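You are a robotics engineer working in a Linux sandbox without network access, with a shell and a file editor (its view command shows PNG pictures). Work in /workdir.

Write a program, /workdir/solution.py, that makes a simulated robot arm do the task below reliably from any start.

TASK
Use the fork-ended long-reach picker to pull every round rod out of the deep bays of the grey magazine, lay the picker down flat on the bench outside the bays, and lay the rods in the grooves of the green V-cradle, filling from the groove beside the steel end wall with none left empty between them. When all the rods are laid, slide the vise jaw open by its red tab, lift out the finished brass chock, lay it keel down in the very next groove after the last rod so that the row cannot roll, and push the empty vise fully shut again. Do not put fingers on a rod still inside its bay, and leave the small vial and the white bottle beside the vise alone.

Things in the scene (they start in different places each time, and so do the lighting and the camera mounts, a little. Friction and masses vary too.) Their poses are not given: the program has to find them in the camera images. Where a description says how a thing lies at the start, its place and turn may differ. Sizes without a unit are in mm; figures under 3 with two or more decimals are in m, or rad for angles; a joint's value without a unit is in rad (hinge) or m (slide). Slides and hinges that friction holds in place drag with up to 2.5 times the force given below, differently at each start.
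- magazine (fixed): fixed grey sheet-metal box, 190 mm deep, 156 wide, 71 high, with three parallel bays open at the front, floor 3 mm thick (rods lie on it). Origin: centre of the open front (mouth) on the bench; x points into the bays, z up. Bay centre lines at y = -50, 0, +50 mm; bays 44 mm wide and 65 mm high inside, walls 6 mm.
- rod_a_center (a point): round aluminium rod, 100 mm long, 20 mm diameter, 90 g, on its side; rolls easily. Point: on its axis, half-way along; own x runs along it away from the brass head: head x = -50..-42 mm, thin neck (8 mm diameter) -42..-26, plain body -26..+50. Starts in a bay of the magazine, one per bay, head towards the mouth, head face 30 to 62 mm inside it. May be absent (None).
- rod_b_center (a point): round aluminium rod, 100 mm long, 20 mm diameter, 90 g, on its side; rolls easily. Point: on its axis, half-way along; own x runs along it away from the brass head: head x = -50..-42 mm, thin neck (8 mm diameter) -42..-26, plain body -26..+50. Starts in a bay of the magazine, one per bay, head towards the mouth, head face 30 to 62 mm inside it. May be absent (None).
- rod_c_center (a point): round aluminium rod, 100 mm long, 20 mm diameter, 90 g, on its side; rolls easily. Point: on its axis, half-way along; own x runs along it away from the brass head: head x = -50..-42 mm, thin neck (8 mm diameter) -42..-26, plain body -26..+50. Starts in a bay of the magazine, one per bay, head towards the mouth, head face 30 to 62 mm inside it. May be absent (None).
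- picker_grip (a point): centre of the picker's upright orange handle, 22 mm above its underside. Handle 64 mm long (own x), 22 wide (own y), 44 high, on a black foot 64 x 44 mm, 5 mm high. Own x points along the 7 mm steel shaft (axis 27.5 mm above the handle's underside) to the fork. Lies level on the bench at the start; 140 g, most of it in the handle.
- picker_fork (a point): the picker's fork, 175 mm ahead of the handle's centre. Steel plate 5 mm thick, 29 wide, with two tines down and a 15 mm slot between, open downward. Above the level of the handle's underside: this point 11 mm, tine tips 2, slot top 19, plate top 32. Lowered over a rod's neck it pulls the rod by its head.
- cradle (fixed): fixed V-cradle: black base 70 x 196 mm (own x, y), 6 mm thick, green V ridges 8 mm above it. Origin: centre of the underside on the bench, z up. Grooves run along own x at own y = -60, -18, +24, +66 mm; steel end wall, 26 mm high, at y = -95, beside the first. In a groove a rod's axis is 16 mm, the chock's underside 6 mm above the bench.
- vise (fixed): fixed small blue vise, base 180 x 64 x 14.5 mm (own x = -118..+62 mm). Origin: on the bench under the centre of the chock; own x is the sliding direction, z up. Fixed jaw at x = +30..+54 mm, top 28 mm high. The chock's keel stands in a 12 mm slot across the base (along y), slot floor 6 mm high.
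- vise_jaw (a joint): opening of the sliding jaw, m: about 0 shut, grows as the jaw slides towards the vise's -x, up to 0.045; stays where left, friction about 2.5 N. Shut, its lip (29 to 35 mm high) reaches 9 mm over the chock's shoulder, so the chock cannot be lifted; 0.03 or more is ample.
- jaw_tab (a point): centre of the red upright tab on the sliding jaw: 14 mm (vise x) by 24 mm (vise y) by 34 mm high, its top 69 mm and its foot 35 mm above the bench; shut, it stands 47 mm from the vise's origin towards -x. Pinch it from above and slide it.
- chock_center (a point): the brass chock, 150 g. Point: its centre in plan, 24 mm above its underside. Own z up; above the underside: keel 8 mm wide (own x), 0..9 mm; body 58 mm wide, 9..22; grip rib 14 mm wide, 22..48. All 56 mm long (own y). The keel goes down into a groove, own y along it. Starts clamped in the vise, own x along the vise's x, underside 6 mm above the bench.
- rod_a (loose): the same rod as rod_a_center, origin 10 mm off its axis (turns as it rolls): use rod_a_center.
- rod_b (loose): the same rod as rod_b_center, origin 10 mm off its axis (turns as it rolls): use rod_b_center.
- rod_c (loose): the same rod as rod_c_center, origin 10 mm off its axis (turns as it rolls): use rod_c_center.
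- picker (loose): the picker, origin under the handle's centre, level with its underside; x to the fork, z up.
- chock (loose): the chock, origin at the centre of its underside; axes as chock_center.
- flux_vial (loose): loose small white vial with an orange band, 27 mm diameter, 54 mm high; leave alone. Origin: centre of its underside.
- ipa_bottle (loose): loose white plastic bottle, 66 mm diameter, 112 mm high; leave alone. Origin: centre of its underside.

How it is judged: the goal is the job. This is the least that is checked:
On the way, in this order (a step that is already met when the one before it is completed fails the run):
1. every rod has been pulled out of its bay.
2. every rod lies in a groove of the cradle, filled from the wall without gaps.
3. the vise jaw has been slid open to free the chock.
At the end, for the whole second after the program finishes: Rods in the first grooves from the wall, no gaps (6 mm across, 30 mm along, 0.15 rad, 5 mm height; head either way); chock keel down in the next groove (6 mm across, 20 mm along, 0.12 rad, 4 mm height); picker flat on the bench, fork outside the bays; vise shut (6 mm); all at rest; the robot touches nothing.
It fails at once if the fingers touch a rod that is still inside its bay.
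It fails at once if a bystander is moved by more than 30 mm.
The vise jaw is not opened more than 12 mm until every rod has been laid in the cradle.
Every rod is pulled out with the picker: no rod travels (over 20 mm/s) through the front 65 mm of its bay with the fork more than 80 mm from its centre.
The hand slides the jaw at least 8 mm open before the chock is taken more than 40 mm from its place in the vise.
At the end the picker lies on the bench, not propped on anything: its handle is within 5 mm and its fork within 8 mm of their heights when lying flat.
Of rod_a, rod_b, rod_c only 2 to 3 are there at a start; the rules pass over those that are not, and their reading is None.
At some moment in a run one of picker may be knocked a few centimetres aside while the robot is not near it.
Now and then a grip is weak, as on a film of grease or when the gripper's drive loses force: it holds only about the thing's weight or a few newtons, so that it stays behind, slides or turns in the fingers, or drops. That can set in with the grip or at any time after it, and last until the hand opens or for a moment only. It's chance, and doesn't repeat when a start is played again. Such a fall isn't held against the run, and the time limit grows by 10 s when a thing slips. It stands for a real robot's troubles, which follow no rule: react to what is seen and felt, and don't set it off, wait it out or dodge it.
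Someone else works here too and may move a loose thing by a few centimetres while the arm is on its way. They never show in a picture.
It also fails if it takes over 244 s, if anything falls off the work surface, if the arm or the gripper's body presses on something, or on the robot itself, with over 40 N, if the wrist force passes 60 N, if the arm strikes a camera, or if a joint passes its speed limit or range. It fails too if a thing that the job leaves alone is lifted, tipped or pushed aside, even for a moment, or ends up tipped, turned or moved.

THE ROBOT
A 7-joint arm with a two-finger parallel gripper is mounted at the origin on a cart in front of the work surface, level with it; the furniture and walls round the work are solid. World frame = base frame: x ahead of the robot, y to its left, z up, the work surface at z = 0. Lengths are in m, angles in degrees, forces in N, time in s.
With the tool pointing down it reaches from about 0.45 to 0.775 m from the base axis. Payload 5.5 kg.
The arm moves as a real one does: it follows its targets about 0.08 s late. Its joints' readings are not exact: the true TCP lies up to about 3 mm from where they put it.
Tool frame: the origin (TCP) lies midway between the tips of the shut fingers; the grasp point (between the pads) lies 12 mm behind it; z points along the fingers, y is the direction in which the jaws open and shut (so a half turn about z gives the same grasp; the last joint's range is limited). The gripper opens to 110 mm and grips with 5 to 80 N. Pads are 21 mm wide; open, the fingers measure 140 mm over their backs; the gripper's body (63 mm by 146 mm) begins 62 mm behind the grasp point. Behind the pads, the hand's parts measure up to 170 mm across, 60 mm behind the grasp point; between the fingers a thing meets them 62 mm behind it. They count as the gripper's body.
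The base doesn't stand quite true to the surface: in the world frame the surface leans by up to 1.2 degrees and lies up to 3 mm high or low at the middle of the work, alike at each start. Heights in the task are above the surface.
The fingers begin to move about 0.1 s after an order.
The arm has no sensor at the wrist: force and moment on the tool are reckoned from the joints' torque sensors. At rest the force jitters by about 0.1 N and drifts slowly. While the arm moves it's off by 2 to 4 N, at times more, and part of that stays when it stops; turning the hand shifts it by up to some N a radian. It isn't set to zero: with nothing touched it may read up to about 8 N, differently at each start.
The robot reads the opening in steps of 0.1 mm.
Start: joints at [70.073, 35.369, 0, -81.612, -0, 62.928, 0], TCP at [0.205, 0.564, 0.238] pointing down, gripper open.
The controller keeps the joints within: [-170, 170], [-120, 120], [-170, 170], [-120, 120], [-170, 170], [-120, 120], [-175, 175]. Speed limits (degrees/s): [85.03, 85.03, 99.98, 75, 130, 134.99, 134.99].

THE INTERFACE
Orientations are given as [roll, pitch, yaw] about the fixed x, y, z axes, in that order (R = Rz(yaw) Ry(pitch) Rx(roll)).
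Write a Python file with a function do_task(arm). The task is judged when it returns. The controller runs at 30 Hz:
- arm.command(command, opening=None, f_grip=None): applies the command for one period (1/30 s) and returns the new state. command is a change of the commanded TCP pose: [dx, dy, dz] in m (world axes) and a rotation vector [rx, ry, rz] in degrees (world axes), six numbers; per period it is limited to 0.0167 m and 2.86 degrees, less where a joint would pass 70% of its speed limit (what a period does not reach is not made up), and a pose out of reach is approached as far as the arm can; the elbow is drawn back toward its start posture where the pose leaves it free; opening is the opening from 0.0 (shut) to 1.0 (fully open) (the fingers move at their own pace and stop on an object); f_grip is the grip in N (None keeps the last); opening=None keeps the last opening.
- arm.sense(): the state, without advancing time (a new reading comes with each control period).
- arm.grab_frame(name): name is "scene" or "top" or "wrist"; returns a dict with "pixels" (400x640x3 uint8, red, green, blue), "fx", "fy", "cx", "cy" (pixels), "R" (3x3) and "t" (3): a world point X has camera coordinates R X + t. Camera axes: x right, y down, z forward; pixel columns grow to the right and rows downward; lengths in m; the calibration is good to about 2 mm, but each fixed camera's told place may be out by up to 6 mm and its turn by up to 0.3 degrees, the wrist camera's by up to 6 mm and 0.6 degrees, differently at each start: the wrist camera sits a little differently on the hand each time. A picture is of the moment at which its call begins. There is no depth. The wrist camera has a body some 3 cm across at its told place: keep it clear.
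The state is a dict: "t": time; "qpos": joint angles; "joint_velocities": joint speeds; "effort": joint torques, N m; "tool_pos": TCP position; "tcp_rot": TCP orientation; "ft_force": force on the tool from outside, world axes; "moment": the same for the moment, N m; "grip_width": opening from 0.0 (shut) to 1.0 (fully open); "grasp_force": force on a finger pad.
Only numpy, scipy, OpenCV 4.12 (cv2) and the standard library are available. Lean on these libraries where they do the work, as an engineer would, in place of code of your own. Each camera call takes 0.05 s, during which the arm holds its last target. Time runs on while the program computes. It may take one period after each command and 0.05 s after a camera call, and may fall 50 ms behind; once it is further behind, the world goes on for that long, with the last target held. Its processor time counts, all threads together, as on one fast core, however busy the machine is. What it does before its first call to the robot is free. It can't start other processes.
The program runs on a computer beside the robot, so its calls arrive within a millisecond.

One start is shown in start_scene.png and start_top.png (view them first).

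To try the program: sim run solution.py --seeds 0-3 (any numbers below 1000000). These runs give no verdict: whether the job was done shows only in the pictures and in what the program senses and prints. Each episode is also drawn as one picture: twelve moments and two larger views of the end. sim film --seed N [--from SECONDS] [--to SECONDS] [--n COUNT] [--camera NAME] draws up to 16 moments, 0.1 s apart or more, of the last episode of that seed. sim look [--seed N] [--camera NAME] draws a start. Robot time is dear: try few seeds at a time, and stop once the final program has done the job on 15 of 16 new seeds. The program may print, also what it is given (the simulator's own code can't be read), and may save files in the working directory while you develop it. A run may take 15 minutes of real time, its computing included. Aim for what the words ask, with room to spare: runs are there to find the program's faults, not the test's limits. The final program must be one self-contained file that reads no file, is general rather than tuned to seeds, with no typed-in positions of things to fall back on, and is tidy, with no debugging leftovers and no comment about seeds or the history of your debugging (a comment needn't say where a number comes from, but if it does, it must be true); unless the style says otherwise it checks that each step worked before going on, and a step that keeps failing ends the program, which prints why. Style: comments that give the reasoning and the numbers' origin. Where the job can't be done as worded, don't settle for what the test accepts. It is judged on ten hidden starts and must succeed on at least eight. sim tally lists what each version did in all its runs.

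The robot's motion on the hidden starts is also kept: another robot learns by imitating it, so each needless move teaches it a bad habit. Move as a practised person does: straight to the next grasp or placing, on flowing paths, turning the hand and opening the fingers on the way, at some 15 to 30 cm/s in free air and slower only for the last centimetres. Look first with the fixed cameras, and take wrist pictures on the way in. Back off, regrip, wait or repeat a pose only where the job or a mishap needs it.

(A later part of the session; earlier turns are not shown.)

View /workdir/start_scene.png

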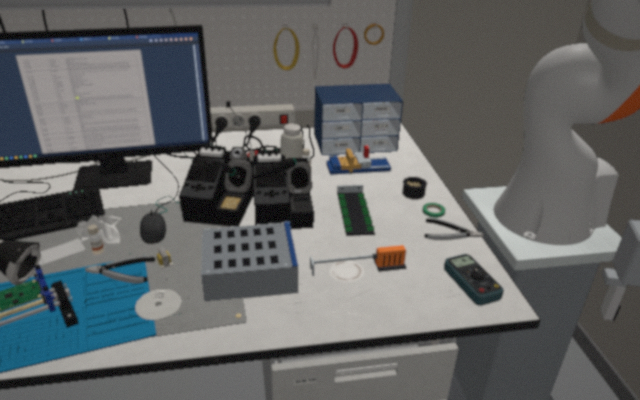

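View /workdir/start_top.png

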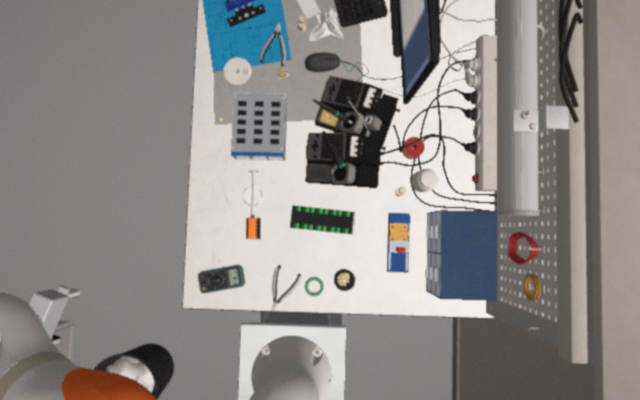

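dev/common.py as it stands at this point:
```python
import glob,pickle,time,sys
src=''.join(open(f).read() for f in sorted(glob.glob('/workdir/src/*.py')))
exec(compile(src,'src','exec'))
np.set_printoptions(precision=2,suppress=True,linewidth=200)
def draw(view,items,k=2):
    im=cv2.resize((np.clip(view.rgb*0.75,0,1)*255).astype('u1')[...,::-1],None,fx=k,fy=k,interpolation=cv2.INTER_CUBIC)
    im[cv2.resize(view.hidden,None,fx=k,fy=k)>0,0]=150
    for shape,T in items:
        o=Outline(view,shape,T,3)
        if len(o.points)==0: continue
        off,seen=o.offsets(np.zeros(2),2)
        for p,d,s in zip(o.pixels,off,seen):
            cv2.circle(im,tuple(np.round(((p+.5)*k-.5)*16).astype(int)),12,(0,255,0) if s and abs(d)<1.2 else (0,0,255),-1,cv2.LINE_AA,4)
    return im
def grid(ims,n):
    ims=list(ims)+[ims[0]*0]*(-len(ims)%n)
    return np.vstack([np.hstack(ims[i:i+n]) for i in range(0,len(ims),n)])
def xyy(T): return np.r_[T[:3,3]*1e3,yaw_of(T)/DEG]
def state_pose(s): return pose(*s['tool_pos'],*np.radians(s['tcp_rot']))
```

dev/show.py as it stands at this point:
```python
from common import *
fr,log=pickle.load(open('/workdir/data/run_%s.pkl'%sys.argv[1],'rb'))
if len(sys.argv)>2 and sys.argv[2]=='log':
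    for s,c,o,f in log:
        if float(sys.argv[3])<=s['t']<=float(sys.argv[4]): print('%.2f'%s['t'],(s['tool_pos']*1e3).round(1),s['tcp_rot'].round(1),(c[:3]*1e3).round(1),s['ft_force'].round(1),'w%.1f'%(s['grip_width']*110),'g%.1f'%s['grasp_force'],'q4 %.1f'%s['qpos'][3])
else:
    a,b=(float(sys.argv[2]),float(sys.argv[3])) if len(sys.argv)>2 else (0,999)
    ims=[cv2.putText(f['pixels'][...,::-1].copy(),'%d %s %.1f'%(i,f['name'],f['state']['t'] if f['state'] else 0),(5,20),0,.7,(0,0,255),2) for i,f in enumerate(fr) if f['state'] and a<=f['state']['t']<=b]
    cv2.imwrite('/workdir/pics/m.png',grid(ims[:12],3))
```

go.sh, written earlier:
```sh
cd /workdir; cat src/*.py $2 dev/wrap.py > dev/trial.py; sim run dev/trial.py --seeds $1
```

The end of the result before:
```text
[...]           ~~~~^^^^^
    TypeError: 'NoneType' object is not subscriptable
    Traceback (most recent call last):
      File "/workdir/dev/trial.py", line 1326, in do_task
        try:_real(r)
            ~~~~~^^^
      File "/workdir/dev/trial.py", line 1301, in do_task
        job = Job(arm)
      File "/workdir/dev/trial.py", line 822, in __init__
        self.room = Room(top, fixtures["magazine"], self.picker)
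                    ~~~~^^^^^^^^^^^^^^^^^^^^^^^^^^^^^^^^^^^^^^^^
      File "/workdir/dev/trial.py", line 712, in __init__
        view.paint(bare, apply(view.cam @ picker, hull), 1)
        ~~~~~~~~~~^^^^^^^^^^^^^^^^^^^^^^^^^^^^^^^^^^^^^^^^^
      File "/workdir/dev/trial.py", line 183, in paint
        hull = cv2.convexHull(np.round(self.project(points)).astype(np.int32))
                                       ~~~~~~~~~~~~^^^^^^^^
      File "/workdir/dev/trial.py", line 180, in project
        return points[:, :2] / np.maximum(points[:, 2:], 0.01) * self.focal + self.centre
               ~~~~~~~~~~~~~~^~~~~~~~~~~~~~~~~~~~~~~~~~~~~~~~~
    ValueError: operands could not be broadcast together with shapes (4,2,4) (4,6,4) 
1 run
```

```bash
cd /workdir; rm src/4_job.py; cat > dev/t_room.py <<'E'
from common import *
ims=[]
for fn in sorted(glob.glob('/workdir/data/cap*')):
    d=pickle.load(open(fn,'rb'));t=time.time();v=View(d['top']);F=spot_fixtures(v);P=find_picker(v,5);Mg=F['magazine']
    R=Room(v,Mg,P);t1=time.time();pk=R.parking(BAYS);t2=time.time()
    cr=[bool(R.crowded(picker_at(OUT_X+HOOK_X,y,0))) for y in BAYS]
    print('%.2f %.3f'%(t1-t,t2-t1),xyy(P).round(),xyy(pk@FORK).round(),cr,(R.clearance([pk]).min()*1e3).round())
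    ims.append(draw(v,[(PICKER,v.cam@Mg@pk)]+[(ROD,v.cam@Mg@pose(OUT_X,y,.01)) for y in BAYS],2)[200:640,360:760])
cv2.imwrite('/workdir/pics/m.png',grid(ims,4))
E
python3 dev/t_room.py && sh dev/go.sh 0
```

View /workdir/pics/m.png

```text
0.16 0.080 [440.  63.  -0.  -2.] [ -90. -130.    0.  -30.] [False, True, True] 36.0
0.17 0.079 [431. 186.  -0.  28.] [-110. -120.    0.  -40.] [True, True, True] 35.0
0.15 0.080 [419. 158.  -0. -12.] [-110.  110.    0.   20.] [False, False, False] 41.0
0.16 0.082 [443. 131.  -0.  -7.] [-110.  120.    0.   30.] [False, False, False] 40.0
0.15 0.084 [407. 128.  -0.   0.] [-130.  110.    0.   30.] [True, False, False] 47.0
0.21 0.104 [430. 177.  -0.   9.] [-130. -110.    0.  -40.] [True, False, False] 45.0
0.20 0.107 [450. 151.  -0.   4.] [-110.  110.    0.   20.] [True, False, False] 42.0
0.19 0.105 [421. 219.  -0.  -6.] [-70. 110.   0.  10.] [True, True, True] 41.0
0.19 0.103 [429.  59.  -0.  11.] [-110. -120.    0.  -40.] [True, True, False] 37.0
0.24 0.108 [416. 116.  -0.  10.] [ -50. -110.    0.    0.] [True, True, True] 34.0
0.23 0.077 [410. 115.  -0.  13.] [-110.  120.    0.   40.] [True, True, True] 35.0
0.13 0.087 [431. 184.  -0.   4.] [-110. -120.    0.  -30.] [True, False, False] 35.0
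0.17 0.091 [411.  81.  -0. -11.] [ -70. -110.    0.  -10.] [True, True, True] 39.0
0.17 0.084 [427.  82.  -0.   6.] [-110. -120.    0.  -40.] [True, True, False] 39.0
0.48 0.079 [407. 138.  -0.   4.] [-50. 130.   0.  20.] [True, True, True] 37.0
0.14 0.081 [391. 137.  -0.  -4.] [-110. -130.    0.  -30.] [False, True, True] 41.0
seed 0: ran (43.3 s, 0.1 s of it while the program computed)
  peaks (forces smoothed over 0.04 s; joint_speed as a share of its limit): {'wrist_N': 9.73, 'joint_speed': 0.6}; upsets: ['picker knocked at 42.0 s']
  printed:
    bays {0: array([106.37, -44.76]), 1: array([97.15,  2.86])}
      in hand 5.4 [ 0.15  0.11  0.46 -0.17 -0.22 -0.01] 0.87
      in hand 6.2 [ 0.18  0.11  0.49 -0.16 -0.25 -0.03] 0.88
      in hand 7.1 [ 0.19  0.09  0.48 -0.17 -0.28 -0.03] 0.87
      in hand 9.8 [ 0.35 -0.01  0.98 -0.23  0.15  0.03] 0.85
    head 0.43342227
      in hand 10.5 [ 0.29  0.05  0.86 -0.24  0.16  0.01] 0.88
      in hand 11.4 [ 0.11  0.07  0.53 -0.19  0.08  0.04] 0.84
      in hand 14.3 [ 0.38  0.06  1.1  -0.13  0.23  0.03] 0.86
    head 0.40708458
      in hand 14.7 [ 0.23  0.1   0.48 -0.18 -0.35 -0.06] 0.88
      rods 17.2 0 {1} [-59.  -50.8  10.3  -4.8] [-62.    2.9  10.   -0. ]
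    moved 17.1667 [563.06 106.38  10.28 -13.08]
      rods 17.5 0 {1} [-59.  -50.7  10.3  -4.9] [-62.    2.9  10.   -0. ]
      in hand 20.4 [-0.95  0.15 -0.47 -0.    0.87  0.02] 0.92
      rods 22.0 0 {1} [ -4.1 -59.8  15.7   0. ] [-63.1   2.4  10.    0. ]
      rods 23.8 1 {0} [ -4.1 -59.8  15.7   0. ] [-60.2   4.1   9.5   0. ]
      in hand 26.8 [-0.55  0.19 -0.24 -0.    1.01  0.21] 0.9
      rods 28.4 1 set() [ -7.8 -59.9  15.2  -0.2] [ -3.5 -17.8  15.5   0.2]
    vise True
    vise True
      tab 1.1525209608796299 -1.0753023895380687 0.7307692307692307
      tab 36.16781742744828 -0.788229716143507 0.7419354838709677
      chock [ 0.7  -3.01  0.61  0.32  0.09 -0.29]
      in hand 35.7 [-0.38 -0.23 -6.42  0.68  0.02  0.09] 0.92
      chock [-0.21 -0.15 -0.23  0.23  0.62 -0.51]
      tab 36.27757845007927 -0.9090397088727387 0.7115384615384616
      tab -0.21753785729773656 0.5253143798867876 0.6612903225806451
    Done.
    [ 3.38  4.06 -0.56] [-0.16 -0.36 -0.29] -0.1487921471044673 [0.45 0.42] [-0.   -0.09  0.11  0.22  0.18 -0.01  0.05]
    /workdir/data/run_952212.pkl t=41.9
seed 0 drawn, picture: /workdir/pics/film_24_0.png
1 run
```

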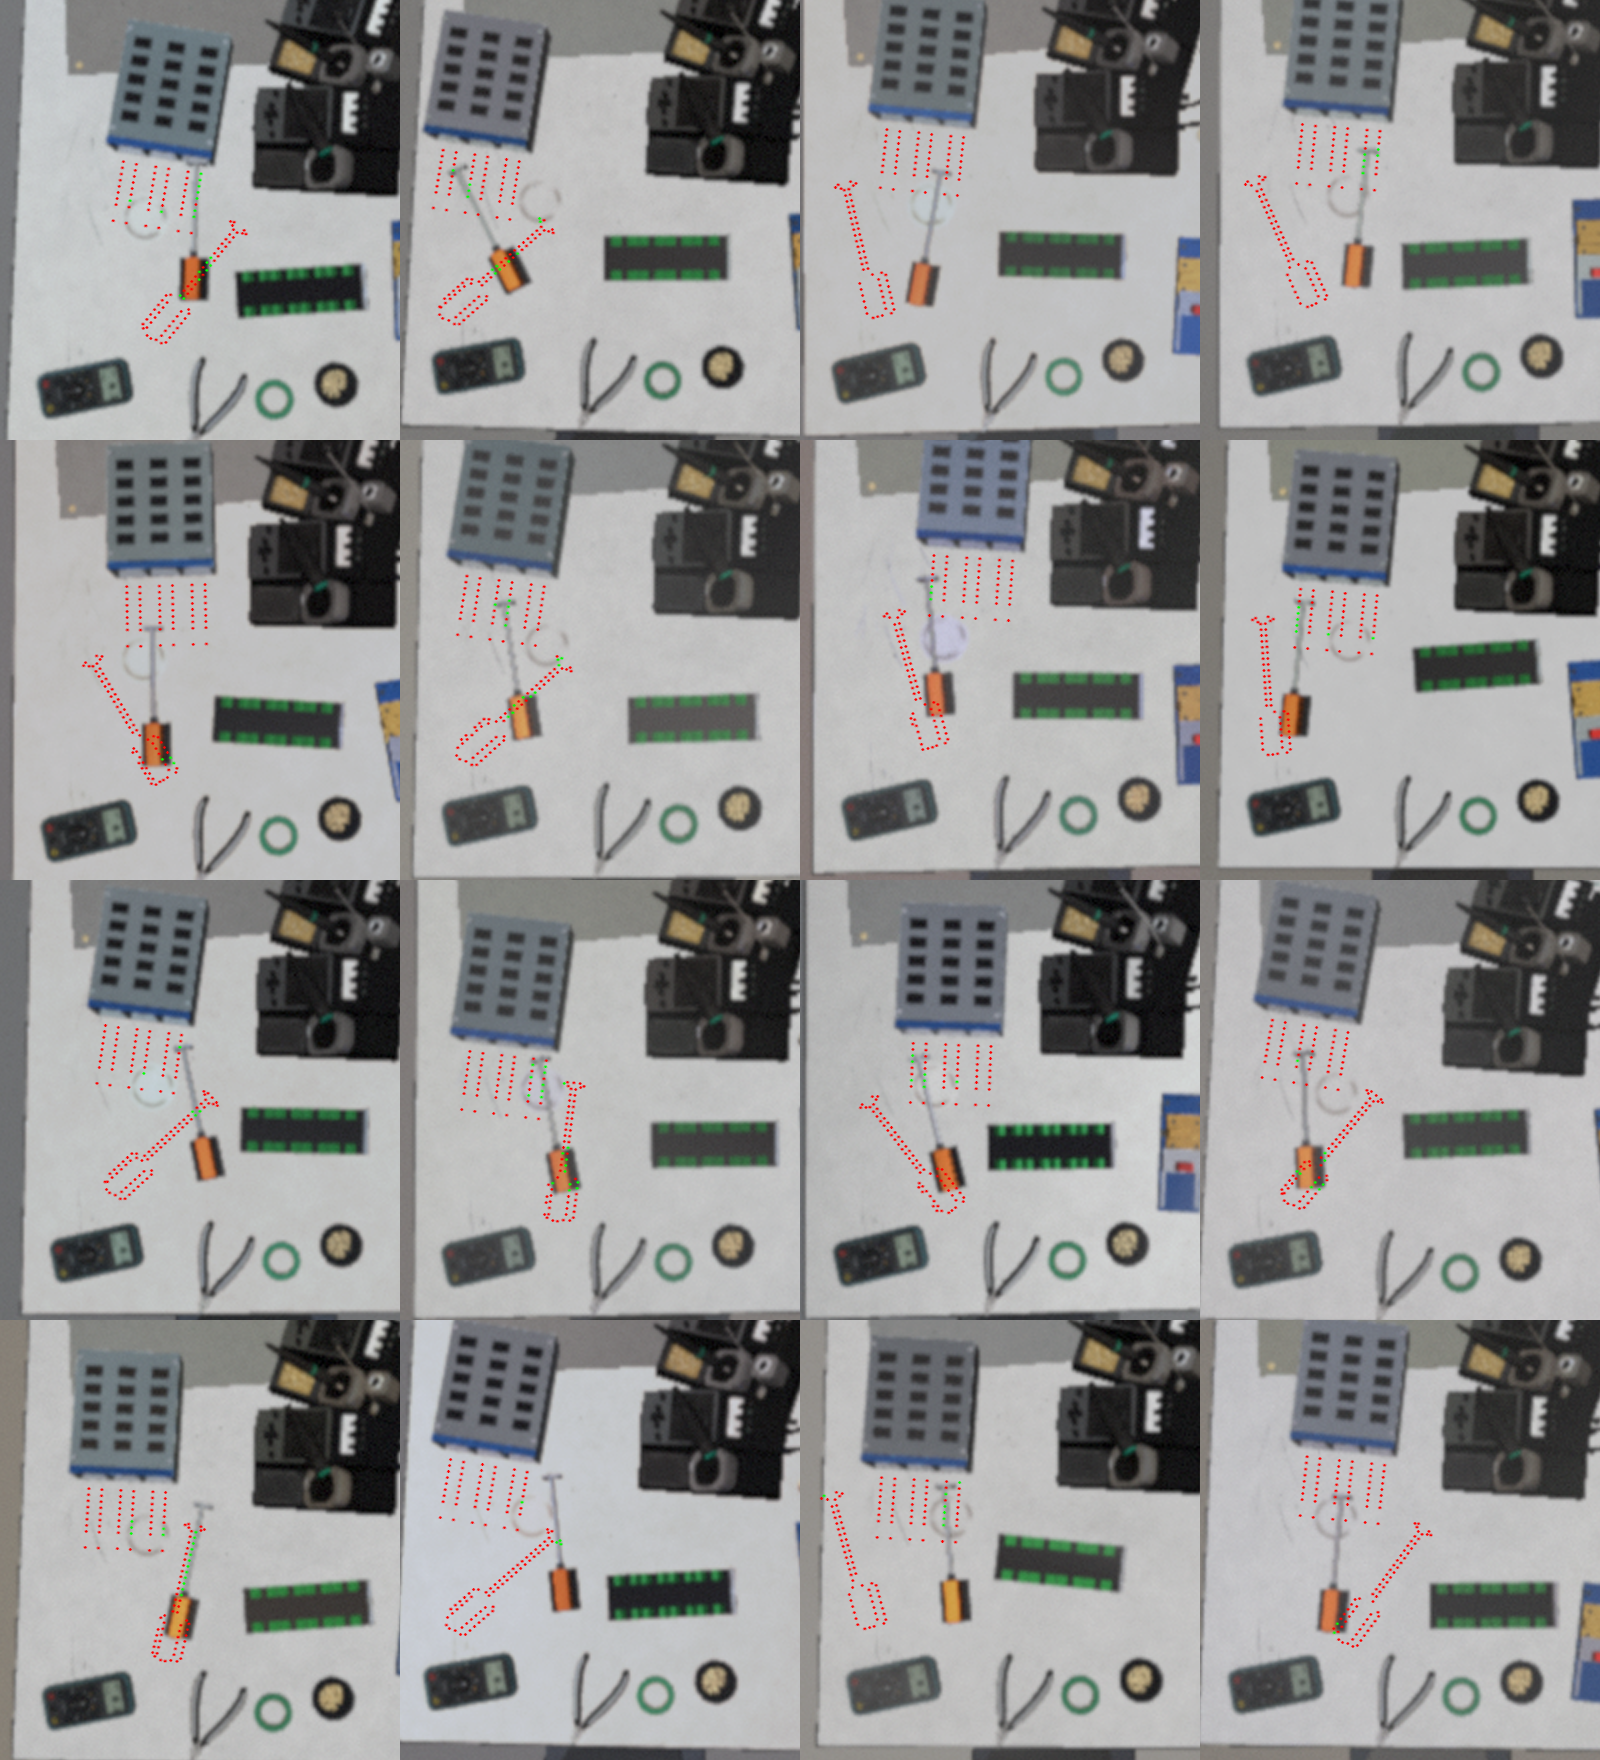

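View /workdir/pics/film_24_0.png

```bash
cd /workdir; python3 dev/show.py 952212 17 42; python3 dev/show.py 952212 log 33 36 | awk 'NR%2'; echo;  python3 dev/show.py 952212 log 39.5 41.3 | awk 'NR%2'
```

View /workdir/pics/m.png

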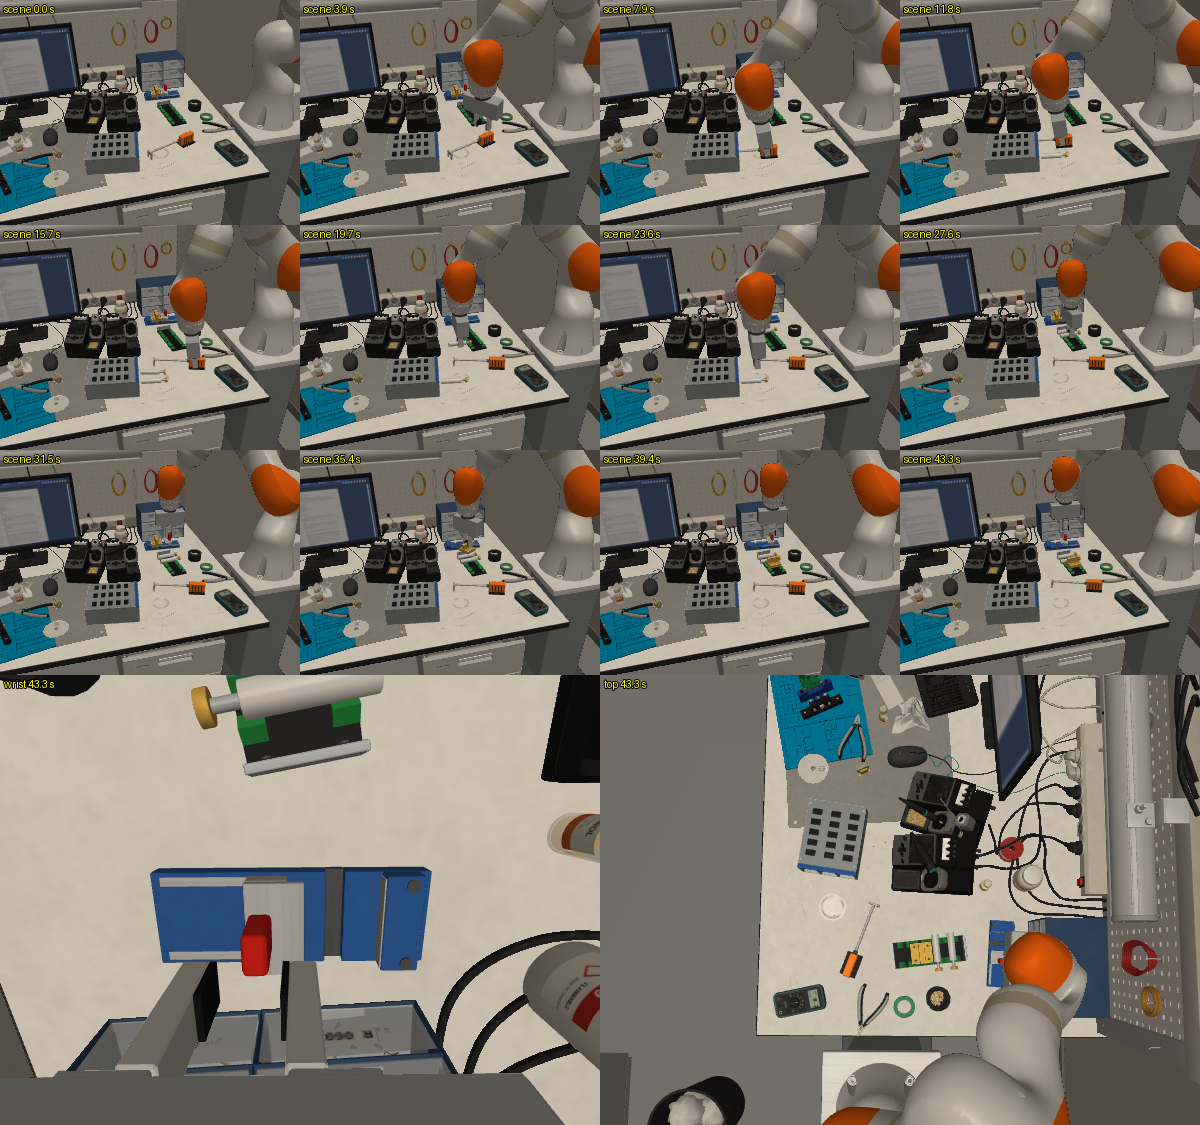

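```text
33.00 [ 424.7 -324.8   85.6] [179.2   0.5 -93.3] [ 4.1 -0.3 -1.2] [ 2.8  3.1 -1.3] w29.9 g0.0 q4 -97.8
33.12 [ 437.5 -325.4   82.4] [179.2   0.5 -93.3] [ 1.6 -0.2 -1.9] [ 0.5  3.  -1. ] w29.9 g0.0 q4 -95.8
33.18 [ 439.7 -325.7   80. ] [179.2   0.5 -93.3] [ 0.3 -0.3 -2.3] [1.7 1.3 0.5] w29.9 g0.0 q4 -95.5
33.25 [ 440.8 -326.2   76. ] [179.2   0.5 -93.3] [ 0.  -0.5 -2.2] [ 0.7  2.2 -2.7] w29.9 g0.0 q4 -95.2
33.32 [ 441.  -327.    71.6] [179.2   0.6 -93.4] [ 0.1 -0.5 -2.1] [ 1.8  2.3 -1. ] w29.9 g0.0 q4 -95.0
33.38 [ 441.1 -327.9   67.3] [179.1   0.6 -93.5] [ 0.  -0.3 -2.1] [-0.6  2.6 -1.2] w29.9 g0.0 q4 -94.8
33.45 [ 441.2 -328.7   62.9] [179.1   0.7 -93.6] [-0.  -0.1 -2.4] [-0.2  2.2 -2.9] w29.9 g0.0 q4 -94.7
33.52 [ 441.2 -329.1   58.3] [179.1   0.7 -93.6] [-0.   0.  -2.6] [-1.   2.3 -2.9] w29.9 g0.0 q4 -94.6
33.58 [ 441.2 -329.1   53.3] [179.1   0.8 -93.6] [-0.   0.  -2.7] [-0.8  1.1 -3.4] w29.9 g0.0 q4 -94.5
33.65 [ 441.1 -329.    48.1] [179.1   0.8 -93.6] [-0.   0.  -2.4] [ 0.4  2.3 -3.6] w29.9 g0.0 q4 -94.5
33.72 [ 441.  -329.    43.2] [179.1   0.8 -93.6] [-0.   0.  -1.7] [ 0.   2.3 -3.6] w29.9 g0.0 q4 -94.5
33.78 [ 440.9 -328.9   39.4] [179.1   0.8 -93.6] [-0.   0.  -0.8] [-0.8  1.9 -2.6] w29.9 g0.0 q4 -94.4
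33.85 [ 440.9 -328.8   37.2] [179.1   0.8 -93.6] [ 0.   0.  -0.2] [-0.3  0.7 -1.3] w29.9 g0.0 q4 -94.4
33.92 [ 440.9 -328.8   36.3] [179.1   0.8 -93.6] [0. 0. 0.] [-1.1  0.1 -0.2] w29.9 g0.0 q4 -94.4
33.98 [ 441.  -328.9   36.1] [179.1   0.8 -93.6] [0. 0. 0.] [-0.8  0.  -1.1] w25.2 g0.0 q4 -94.4
34.05 [ 441.  -328.9   36.1] [179.1   0.8 -93.6] [0. 0. 0.] [-0.9  0.1 -0.9] w13.8 g25.0 q4 -94.4
34.12 [ 441.  -328.9   36.1] [179.1   0.8 -93.6] [-0.  -0.   0.1] [-0.9  0.1 -1.2] w13.8 g25.0 q4 -94.4
34.18 [ 441.  -328.8   36.3] [179.1   0.8 -93.6] [-0.  -0.   0.7] [-0.6  0.7 -3.1] w13.8 g25.0 q4 -94.4
34.25 [ 440.9 -328.8   37.3] [179.1   0.8 -93.6] [-0.  -0.   1.7] [-0.3  0.1 -3.9] w13.8 g25.0 q4 -94.4
34.32 [ 440.8 -328.8   40. ] [179.1   0.7 -93.6] [-0.  -0.   2.7] [ 0.9  1.4 -6.5] w13.8 g25.0 q4 -94.5
34.38 [ 440.8 -328.8   44.7] [179.1   0.7 -93.6] [-0.  -0.   3.2] [-0.6  0.7 -4.8] w13.8 g25.0 q4 -94.6
34.45 [ 440.7 -328.9   50.7] [179.1   0.7 -93.6] [-0.  -0.   3.3] [-2.   1.1 -3.8] w13.8 g25.0 q4 -94.7
34.52 [ 440.7 -328.9   57.3] [179.1   0.6 -93.6] [-0.1  0.2  3.1] [ 0.1  2.  -2.4] w13.8 g25.0 q4 -94.8
34.58 [ 440.5 -328.6   63.6] [179.2   0.5 -93.8] [-0.2  1.4  2.5] [ 1.2  1.9 -3.7] w13.8 g25.0 q4 -94.9
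34.65 [ 440.2 -326.4   68.9] [179.2   0.5 -94.6] [-0.5  3.5  1.4] [ 1.   0.4 -1.4] w13.8 g25.0 q4 -95.3
34.72 [ 439.4 -320.8   72.3] [179.2   0.4 -96.7] [-0.7  5.6  0.5] [ 2.4 -1.2 -4.1] w13.8 g25.0 q4 -96.1
34.78 [ 438.2 -310.9   73.9] [ 179.2    0.3 -100.2] [-0.8  6.8  0. ] [ 2.5 -1.  -2.7] w13.8 g25.0 q4 -97.3
34.85 [ 436.7 -298.1   74.3] [ 179.1    0.3 -104.7] [-0.9  7.  -0. ] [ 1.5  1.5 -4.3] w13.8 g25.0 q4 -98.9
34.92 [ 435.  -284.2   74.4] [ 179.1    0.2 -109.6] [-0.9  7.  -0. ] [ 2.4  1.4 -4.2] w13.8 g25.0 q4 -100.6
34.98 [ 433.3 -270.2   74.3] [ 179.1    0.1 -114.5] [-0.9  7.  -0. ] [ 0.9  1.5 -4.6] w13.8 g25.0 q4 -102.2
35.05 [ 431.6 -256.1   74.3] [ 179.1    0.  -119.5] [-0.8  7.  -0. ] [ 2.7  0.1 -5.1] w13.8 g25.0 q4 -103.7
35.12 [ 429.9 -242.2   74.3] [ 179.1   -0.1 -124.5] [-0.8  7.  -0. ] [ 0.5  0.4 -5. ] w13.8 g25.0 q4 -105.2
35.18 [ 428.2 -228.2   74.3] [ 179.1   -0.1 -129.5] [-0.8  7.  -0. ] [ 1.3  1.9 -2.3] w13.8 g25.0 q4 -106.7
35.25 [ 426.5 -214.2   74.3] [ 179.1   -0.2 -134.5] [-0.8  7.  -0. ] [ 1.6 -0.2 -3.7] w13.8 g25.0 q4 -108.1
35.32 [ 424.8 -200.2   74.2] [ 179.1   -0.3 -139.5] [-0.8  7.  -0. ] [ 1.9  0.7 -4. ] w13.8 g25.0 q4 -109.4
35.38 [ 423.1 -186.2   74.2] [ 179.2   -0.4 -144.6] [-0.8  7.  -0. ] [ 4.4  0.8 -3.3] w13.8 g25.0 q4 -110.6
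35.45 [ 421.4 -172.2   74.2] [ 179.2   -0.5 -149.6] [-0.8  7.  -0. ] [ 3.2  0.8 -3.8] w13.8 g15.2 q4 -111.8
35.52 [ 419.8 -158.2   74.2] [ 179.3   -0.5 -154.6] [-0.8  7.  -0. ] [ 4.2 -0.8 -4.8] w13.9 g9.5 q4 -113.0
35.58 [ 418.1 -144.3   74.1] [ 179.3   -0.6 -159.5] [-0.8  6.6 -0. ] [ 3.2 -1.4 -2.9] w13.7 g25.0 q4 -114.0
35.65 [ 416.5 -130.9   74.1] [ 179.4   -0.7 -164.3] [-0.6  5.3 -0. ] [ 4.2 -0.7 -5.9] w13.7 g25.0 q4 -115.0
35.72 [ 415.1 -119.5   74.1] [ 179.4   -0.7 -168.3] [-0.4  3.2 -0. ] [ 1.4  1.4 -2.5] w13.7 g25.0 q4 -115.7
35.88 [ 414.  -110.2   74.1] [ 179.5   -0.7 -171.7] [-0.1  1.2 -0.3] [ 2.6 -3.  -2.8] w13.7 g25.0 q4 -116.4
35.95 [ 413.8 -108.1   73.6] [ 179.5   -0.7 -172.5] [ 0.   0.1 -1. ] [ 4.1  0.9 -2. ] w13.7 g25.0 q4 -116.5

39.52 [ 357.4 -320.3   50.2] [179.2   0.5 -93.3] [-0.   0.  -0.7] [-1.3  3.3 -3.7] w29.9 g0.0 q4 -107.5
39.58 [ 357.4 -320.3   48.3] [179.2   0.5 -93.3] [ 0.   0.  -0.2] [ 0.5  2.9 -2.8] w29.9 g0.0 q4 -107.4
39.65 [ 357.4 -320.3   47.5] [179.2   0.5 -93.3] [0. 0. 0.] [-0.4  3.2 -1.3] w29.9 g0.0 q4 -107.4
39.72 [ 357.5 -320.3   47.4] [179.2   0.5 -93.3] [0. 0. 0.] [-0.3  3.2 -0.9] w25.2 g0.0 q4 -107.4
39.78 [ 357.6 -320.3   47.4] [179.2   0.5 -93.3] [0. 0. 0.] [ 0.6  2.6 -1.3] w13.9 g9.0 q4 -107.4
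39.85 [ 357.6 -320.3   47.4] [179.2   0.5 -93.3] [ 0.1 -0.   0. ] [ 0.9  2.9 -1.6] w13.9 g9.0 q4 -107.4
39.92 [ 357.6 -320.3   47.4] [179.2   0.5 -93.3] [ 0.5 -0.  -0. ] [-2.7  3.   1.1] w13.9 g9.0 q4 -107.4
39.98 [ 358.  -320.3   47.4] [179.1   0.5 -93.3] [ 1.2 -0.1 -0. ] [-6.9  3.3  4.4] w13.9 g9.0 q4 -107.3
40.05 [ 359.8 -320.4   47.4] [179.1   0.5 -93.3] [ 1.9 -0.1 -0. ] [-7.5  3.   2.2] w13.9 g9.0 q4 -107.1
40.12 [ 363.  -320.7   47.3] [179.1   0.5 -93.3] [ 2.3 -0.1 -0. ] [-9.2  1.4  1.9] w13.9 g9.0 q4 -106.6
40.18 [ 367.2 -320.9   47.3] [179.1   0.5 -93.3] [ 2.3 -0.1 -0. ] [-6.8  2.3  2.1] w13.9 g9.0 q4 -106.0
40.25 [ 371.8 -321.2   47.2] [179.1   0.5 -93.3] [ 2.3 -0.1 -0. ] [-7.9 -1.2  1.4] w13.9 g9.0 q4 -105.4
40.32 [ 376.5 -321.5   47.1] [179.1   0.5 -93.3] [ 2.3 -0.1 -0. ] [-7.8  1.2 -0.9] w13.9 g9.0 q4 -104.7
40.38 [ 381.1 -321.8   47.1] [179.1   0.5 -93.3] [ 2.  -0.1 -0. ] [-5.5  1.2  0.9] w13.9 g9.0 q4 -104.1
40.45 [ 385.3 -322.1   47. ] [179.1   0.5 -93.3] [ 1.6 -0.1 -0. ] [-7.5  1.   0.9] w13.9 g9.0 q4 -103.5
40.52 [ 388.7 -322.3   47. ] [179.1   0.5 -93.3] [ 1.1 -0.1 -0. ] [-6.9  0.3  0.3] w13.9 g9.0 q4 -103.0
40.58 [ 391.1 -322.5   46.9] [179.1   0.5 -93.3] [ 0.7 -0.1 -0. ] [-4.9  2.3 -1.4] w13.9 g9.0 q4 -102.6
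40.65 [ 392.7 -322.6   46.9] [179.1   0.5 -93.3] [ 0.4 -0.  -0. ] [-6.6  2.4  0.6] w13.9 g9.0 q4 -102.4
40.72 [ 393.7 -322.7   46.9] [179.1   0.5 -93.3] [ 0.2 -0.   0. ] [-7.1  1.2 -0.5] w13.9 g9.0 q4 -102.3
40.78 [ 394.3 -322.7   46.9] [179.1   0.5 -93.3] [ 0.1 -0.   0. ] [-7.4  1.7 -1.9] w13.9 g9.0 q4 -102.2
40.85 [ 394.5 -322.7   46.9] [179.1   0.5 -93.3] [-0. -0.  0.] [-9.4  2.8 -0.3] w13.9 g9.0 q4 -102.1
40.92 [ 394.8 -322.8   46.9] [179.2   0.5 -93.3] [-0. -0.  0.] [-1.1  2.3 -2.2] w18.7 g0.0 q4 -102.1
40.98 [ 395.1 -322.8   47. ] [179.2   0.5 -93.3] [-0. -0.  0.] [-1.5  2.5 -2.2] w27.2 g0.0 q4 -102.1
41.05 [ 395.2 -322.8   47. ] [179.2   0.5 -93.3] [-0. -0.  0.] [-1.5  2.5 -2. ] w29.3 g0.0 q4 -102.1
41.12 [ 395.2 -322.8   47. ] [179.2   0.5 -93.3] [ 0.  -0.   0.1] [-1.5  2.6 -2.1] w29.8 g0.0 q4 -102.1
41.18 [ 395.1 -322.8   47.3] [179.2   0.5 -93.3] [ 0.  -0.   0.8] [-0.6  2.5 -3.6] w29.9 g0.0 q4 -102.1
41.25 [ 395.1 -322.8   48.5] [179.2   0.5 -93.3] [ 0. -0.  2.] [-0.5  1.8 -3.8] w29.9 g0.0 q4 -102.1
```

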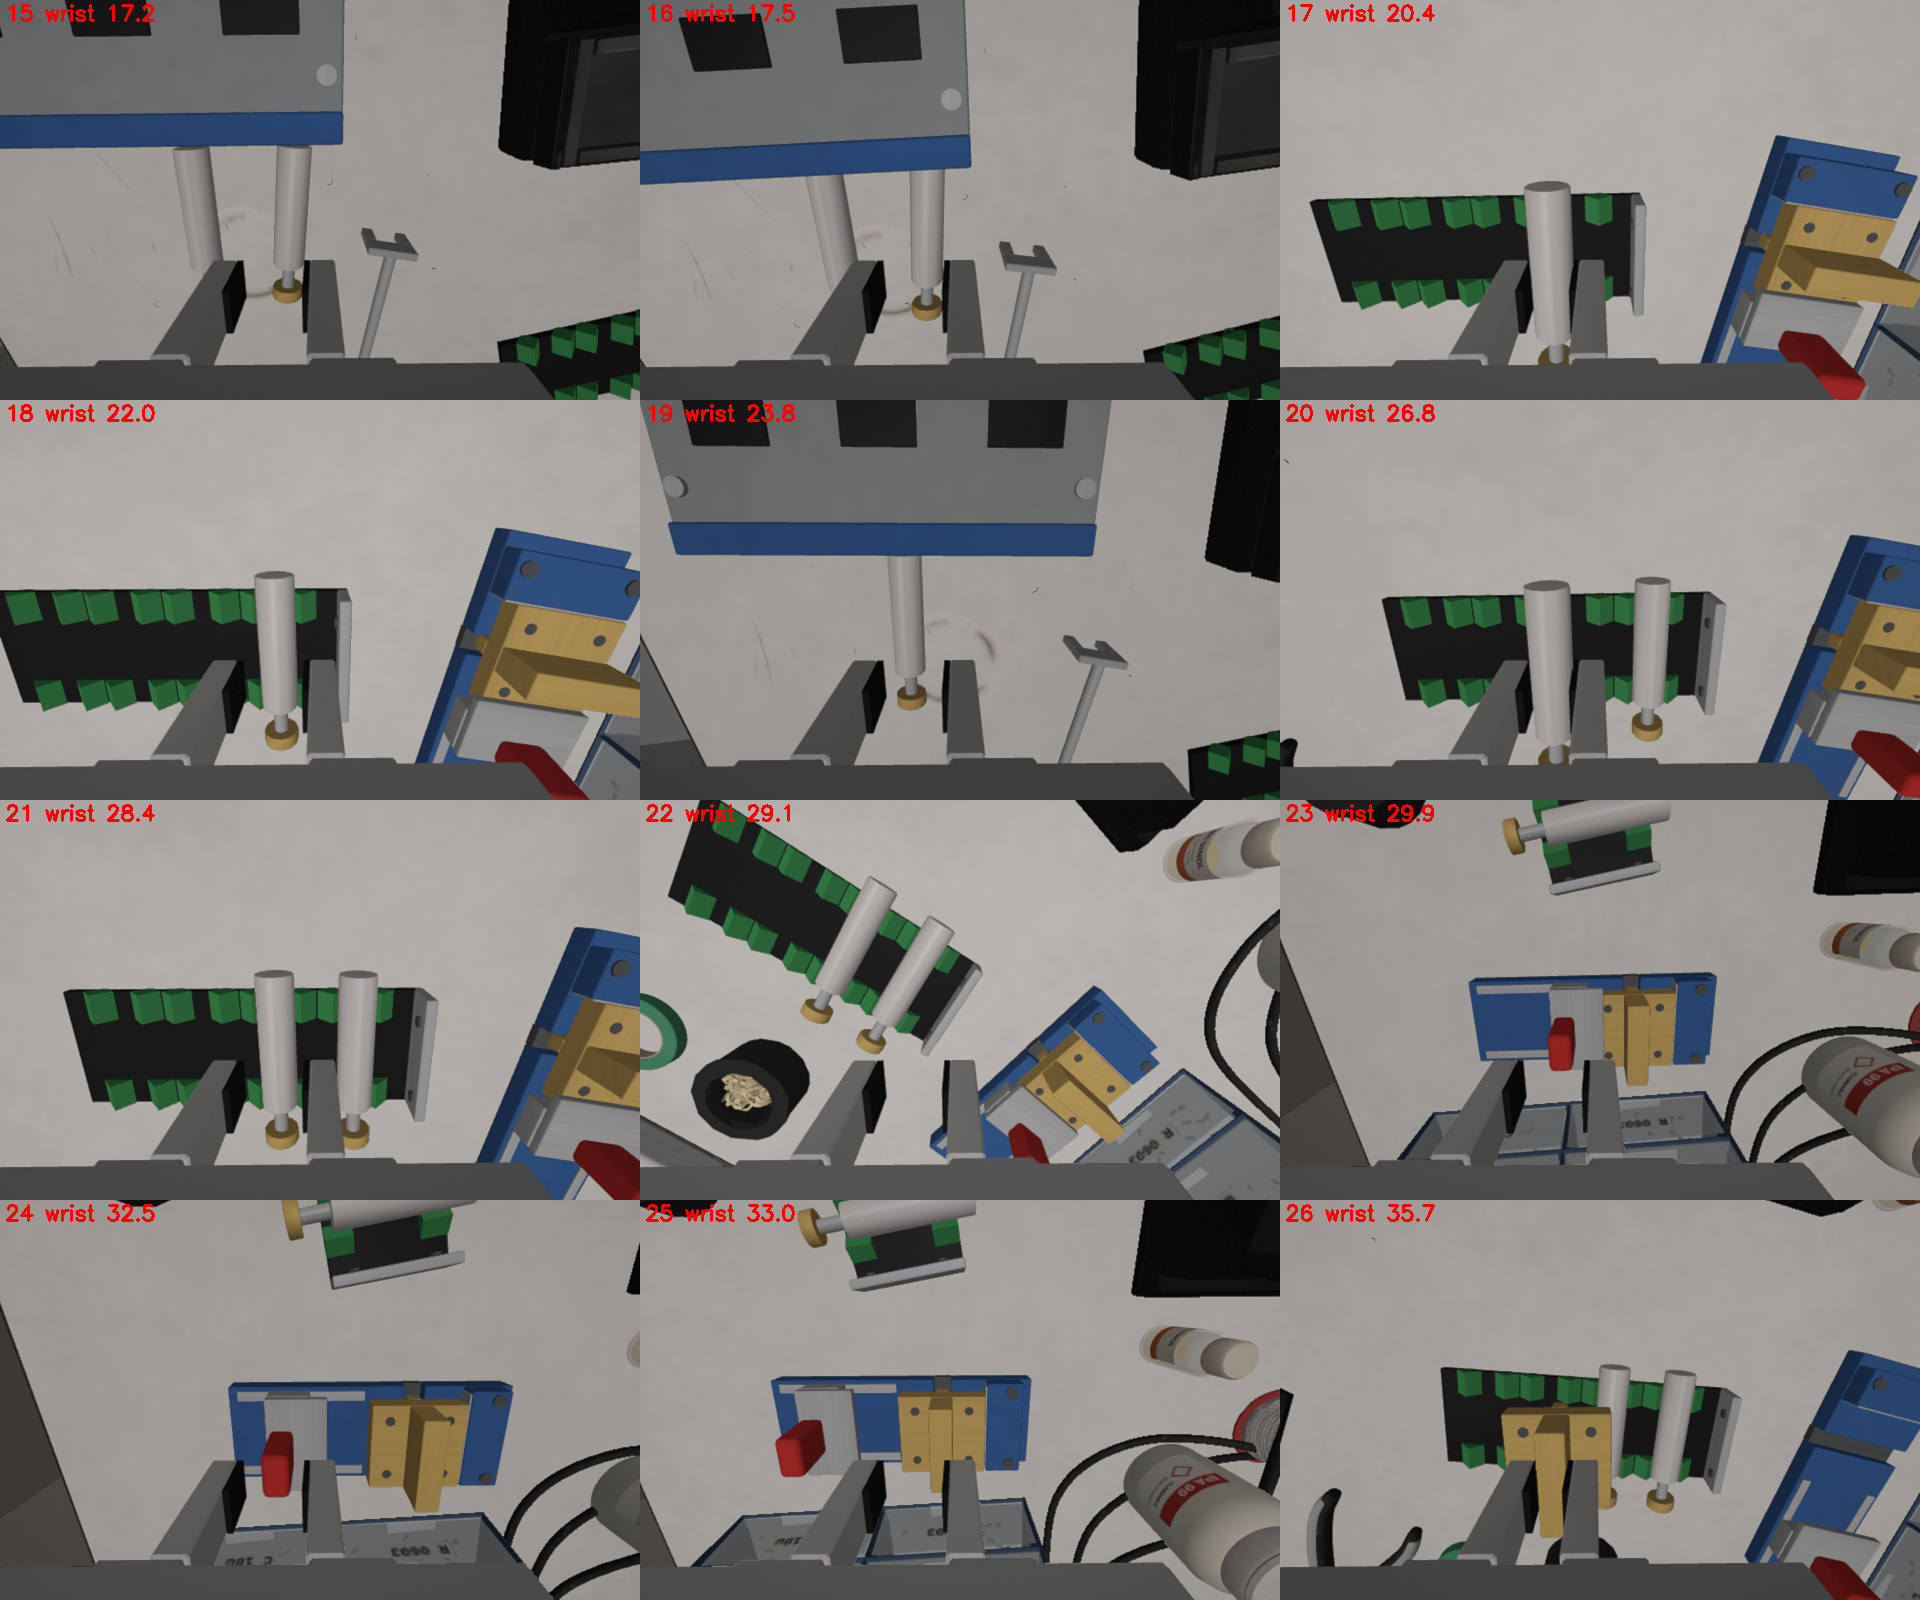

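```bash
cd /workdir; cp data/run_952212.pkl data/keep1.pkl; cat >> dev/common.py <<'E'
def wview(f,W,M):
    v=View(f);st=f['state'];v.screws=screws_at(st['qpos']);v.mount=M;W.aim(v)
    for h in hand_hulls(st['grip_width']*.11): v.hide(v.hand,h)
    return v
def replay(fr,upto=999):
    W=World(spot_fixtures(View(fr[0])));st=fr[1]['state'];M=View(fr[1]).told@pose(*st['tool_pos'],*np.radians(st['tcp_rot']-(180,0,0)))
    for i,f in enumerate(fr[:upto]):
        if f['name']!='wrist':continue
        if i<4:
            v=View(f);v.mount=M;W.learn_mount(v,f['state']['grip_width']*.11)
        v=wview(f,W,M)
        if 1<i<4: W.learn(v,'magazine',MAGAZINE)
        elif i>1: W.learn(v,'cradle',CRADLE)
    return W,M
E
cat > dev/t_vise.py <<'E'
from common import *
fr,log=pickle.load(open('/workdir/data/keep1.pkl','rb'))
W,M=replay(fr,19)
JAW=(box((-57,-20),(-28,28),(14.5,35)),None)
TAB=[(box((-7,7),(-12,12),(35,69),radius=3),'red')]
V=VISE_BASE+[(c,None) for c,_ in moved(CHOCK[1:],CHOCK_SEAT)]+[JAW]+moved(TAB,pose(x=TAB_X))
for i in (17,18,20,21,22,23): print(W.learn(wview(fr[i],W,M),'vise',V),xyy(W.fixture('vise')))
ims=[]
for i,r in ((23,(150,330,170,470)),(22,(150,330,270,570)),(len(fr)-3,(150,330,140,440)),(24,(150,330,220,520))):
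    v=wview(fr[i],W,M);T=W.fixture('vise')
    t,s=likeliest(v,TAB,[T@pose(x=TAB_X-o) for o in (0,.036)],(10,1,.5,0,0,0),12);print(xyy(inv(T)@t),s)
    ims.append(draw(v,[(V if i!=24 else TAB,v.cam@(T if i!=24 else t))],3.3)[int(r[0]*3.3):][:590,int(r[2]*3.3):][:,:980])
cv2.imwrite('/workdir/pics/m.png',grid(ims,2))
E
python3 dev/t_vise.py
```

View /workdir/pics/m.png

```text
True [ 443.71 -325.09    0.36   -3.32]
True [ 443.7  -324.99    0.45   -3.34]
True [ 443.73 -324.91    0.49   -3.34]
True [ 443.75 -324.85    0.51   -3.34]
True [ 443.33 -324.92    0.51   -3.37]
True [ 442.93 -324.21    0.44   -3.41]
[-47.51  -0.42  -1.33  -0.  ] 1.0
[-47.57  -0.26  -0.17  -0.  ] 1.0
[-46.49  -0.59  -1.68  -0.  ] 1.0
[-82.65  -0.69  -1.68  -0.  ] 1.0
```

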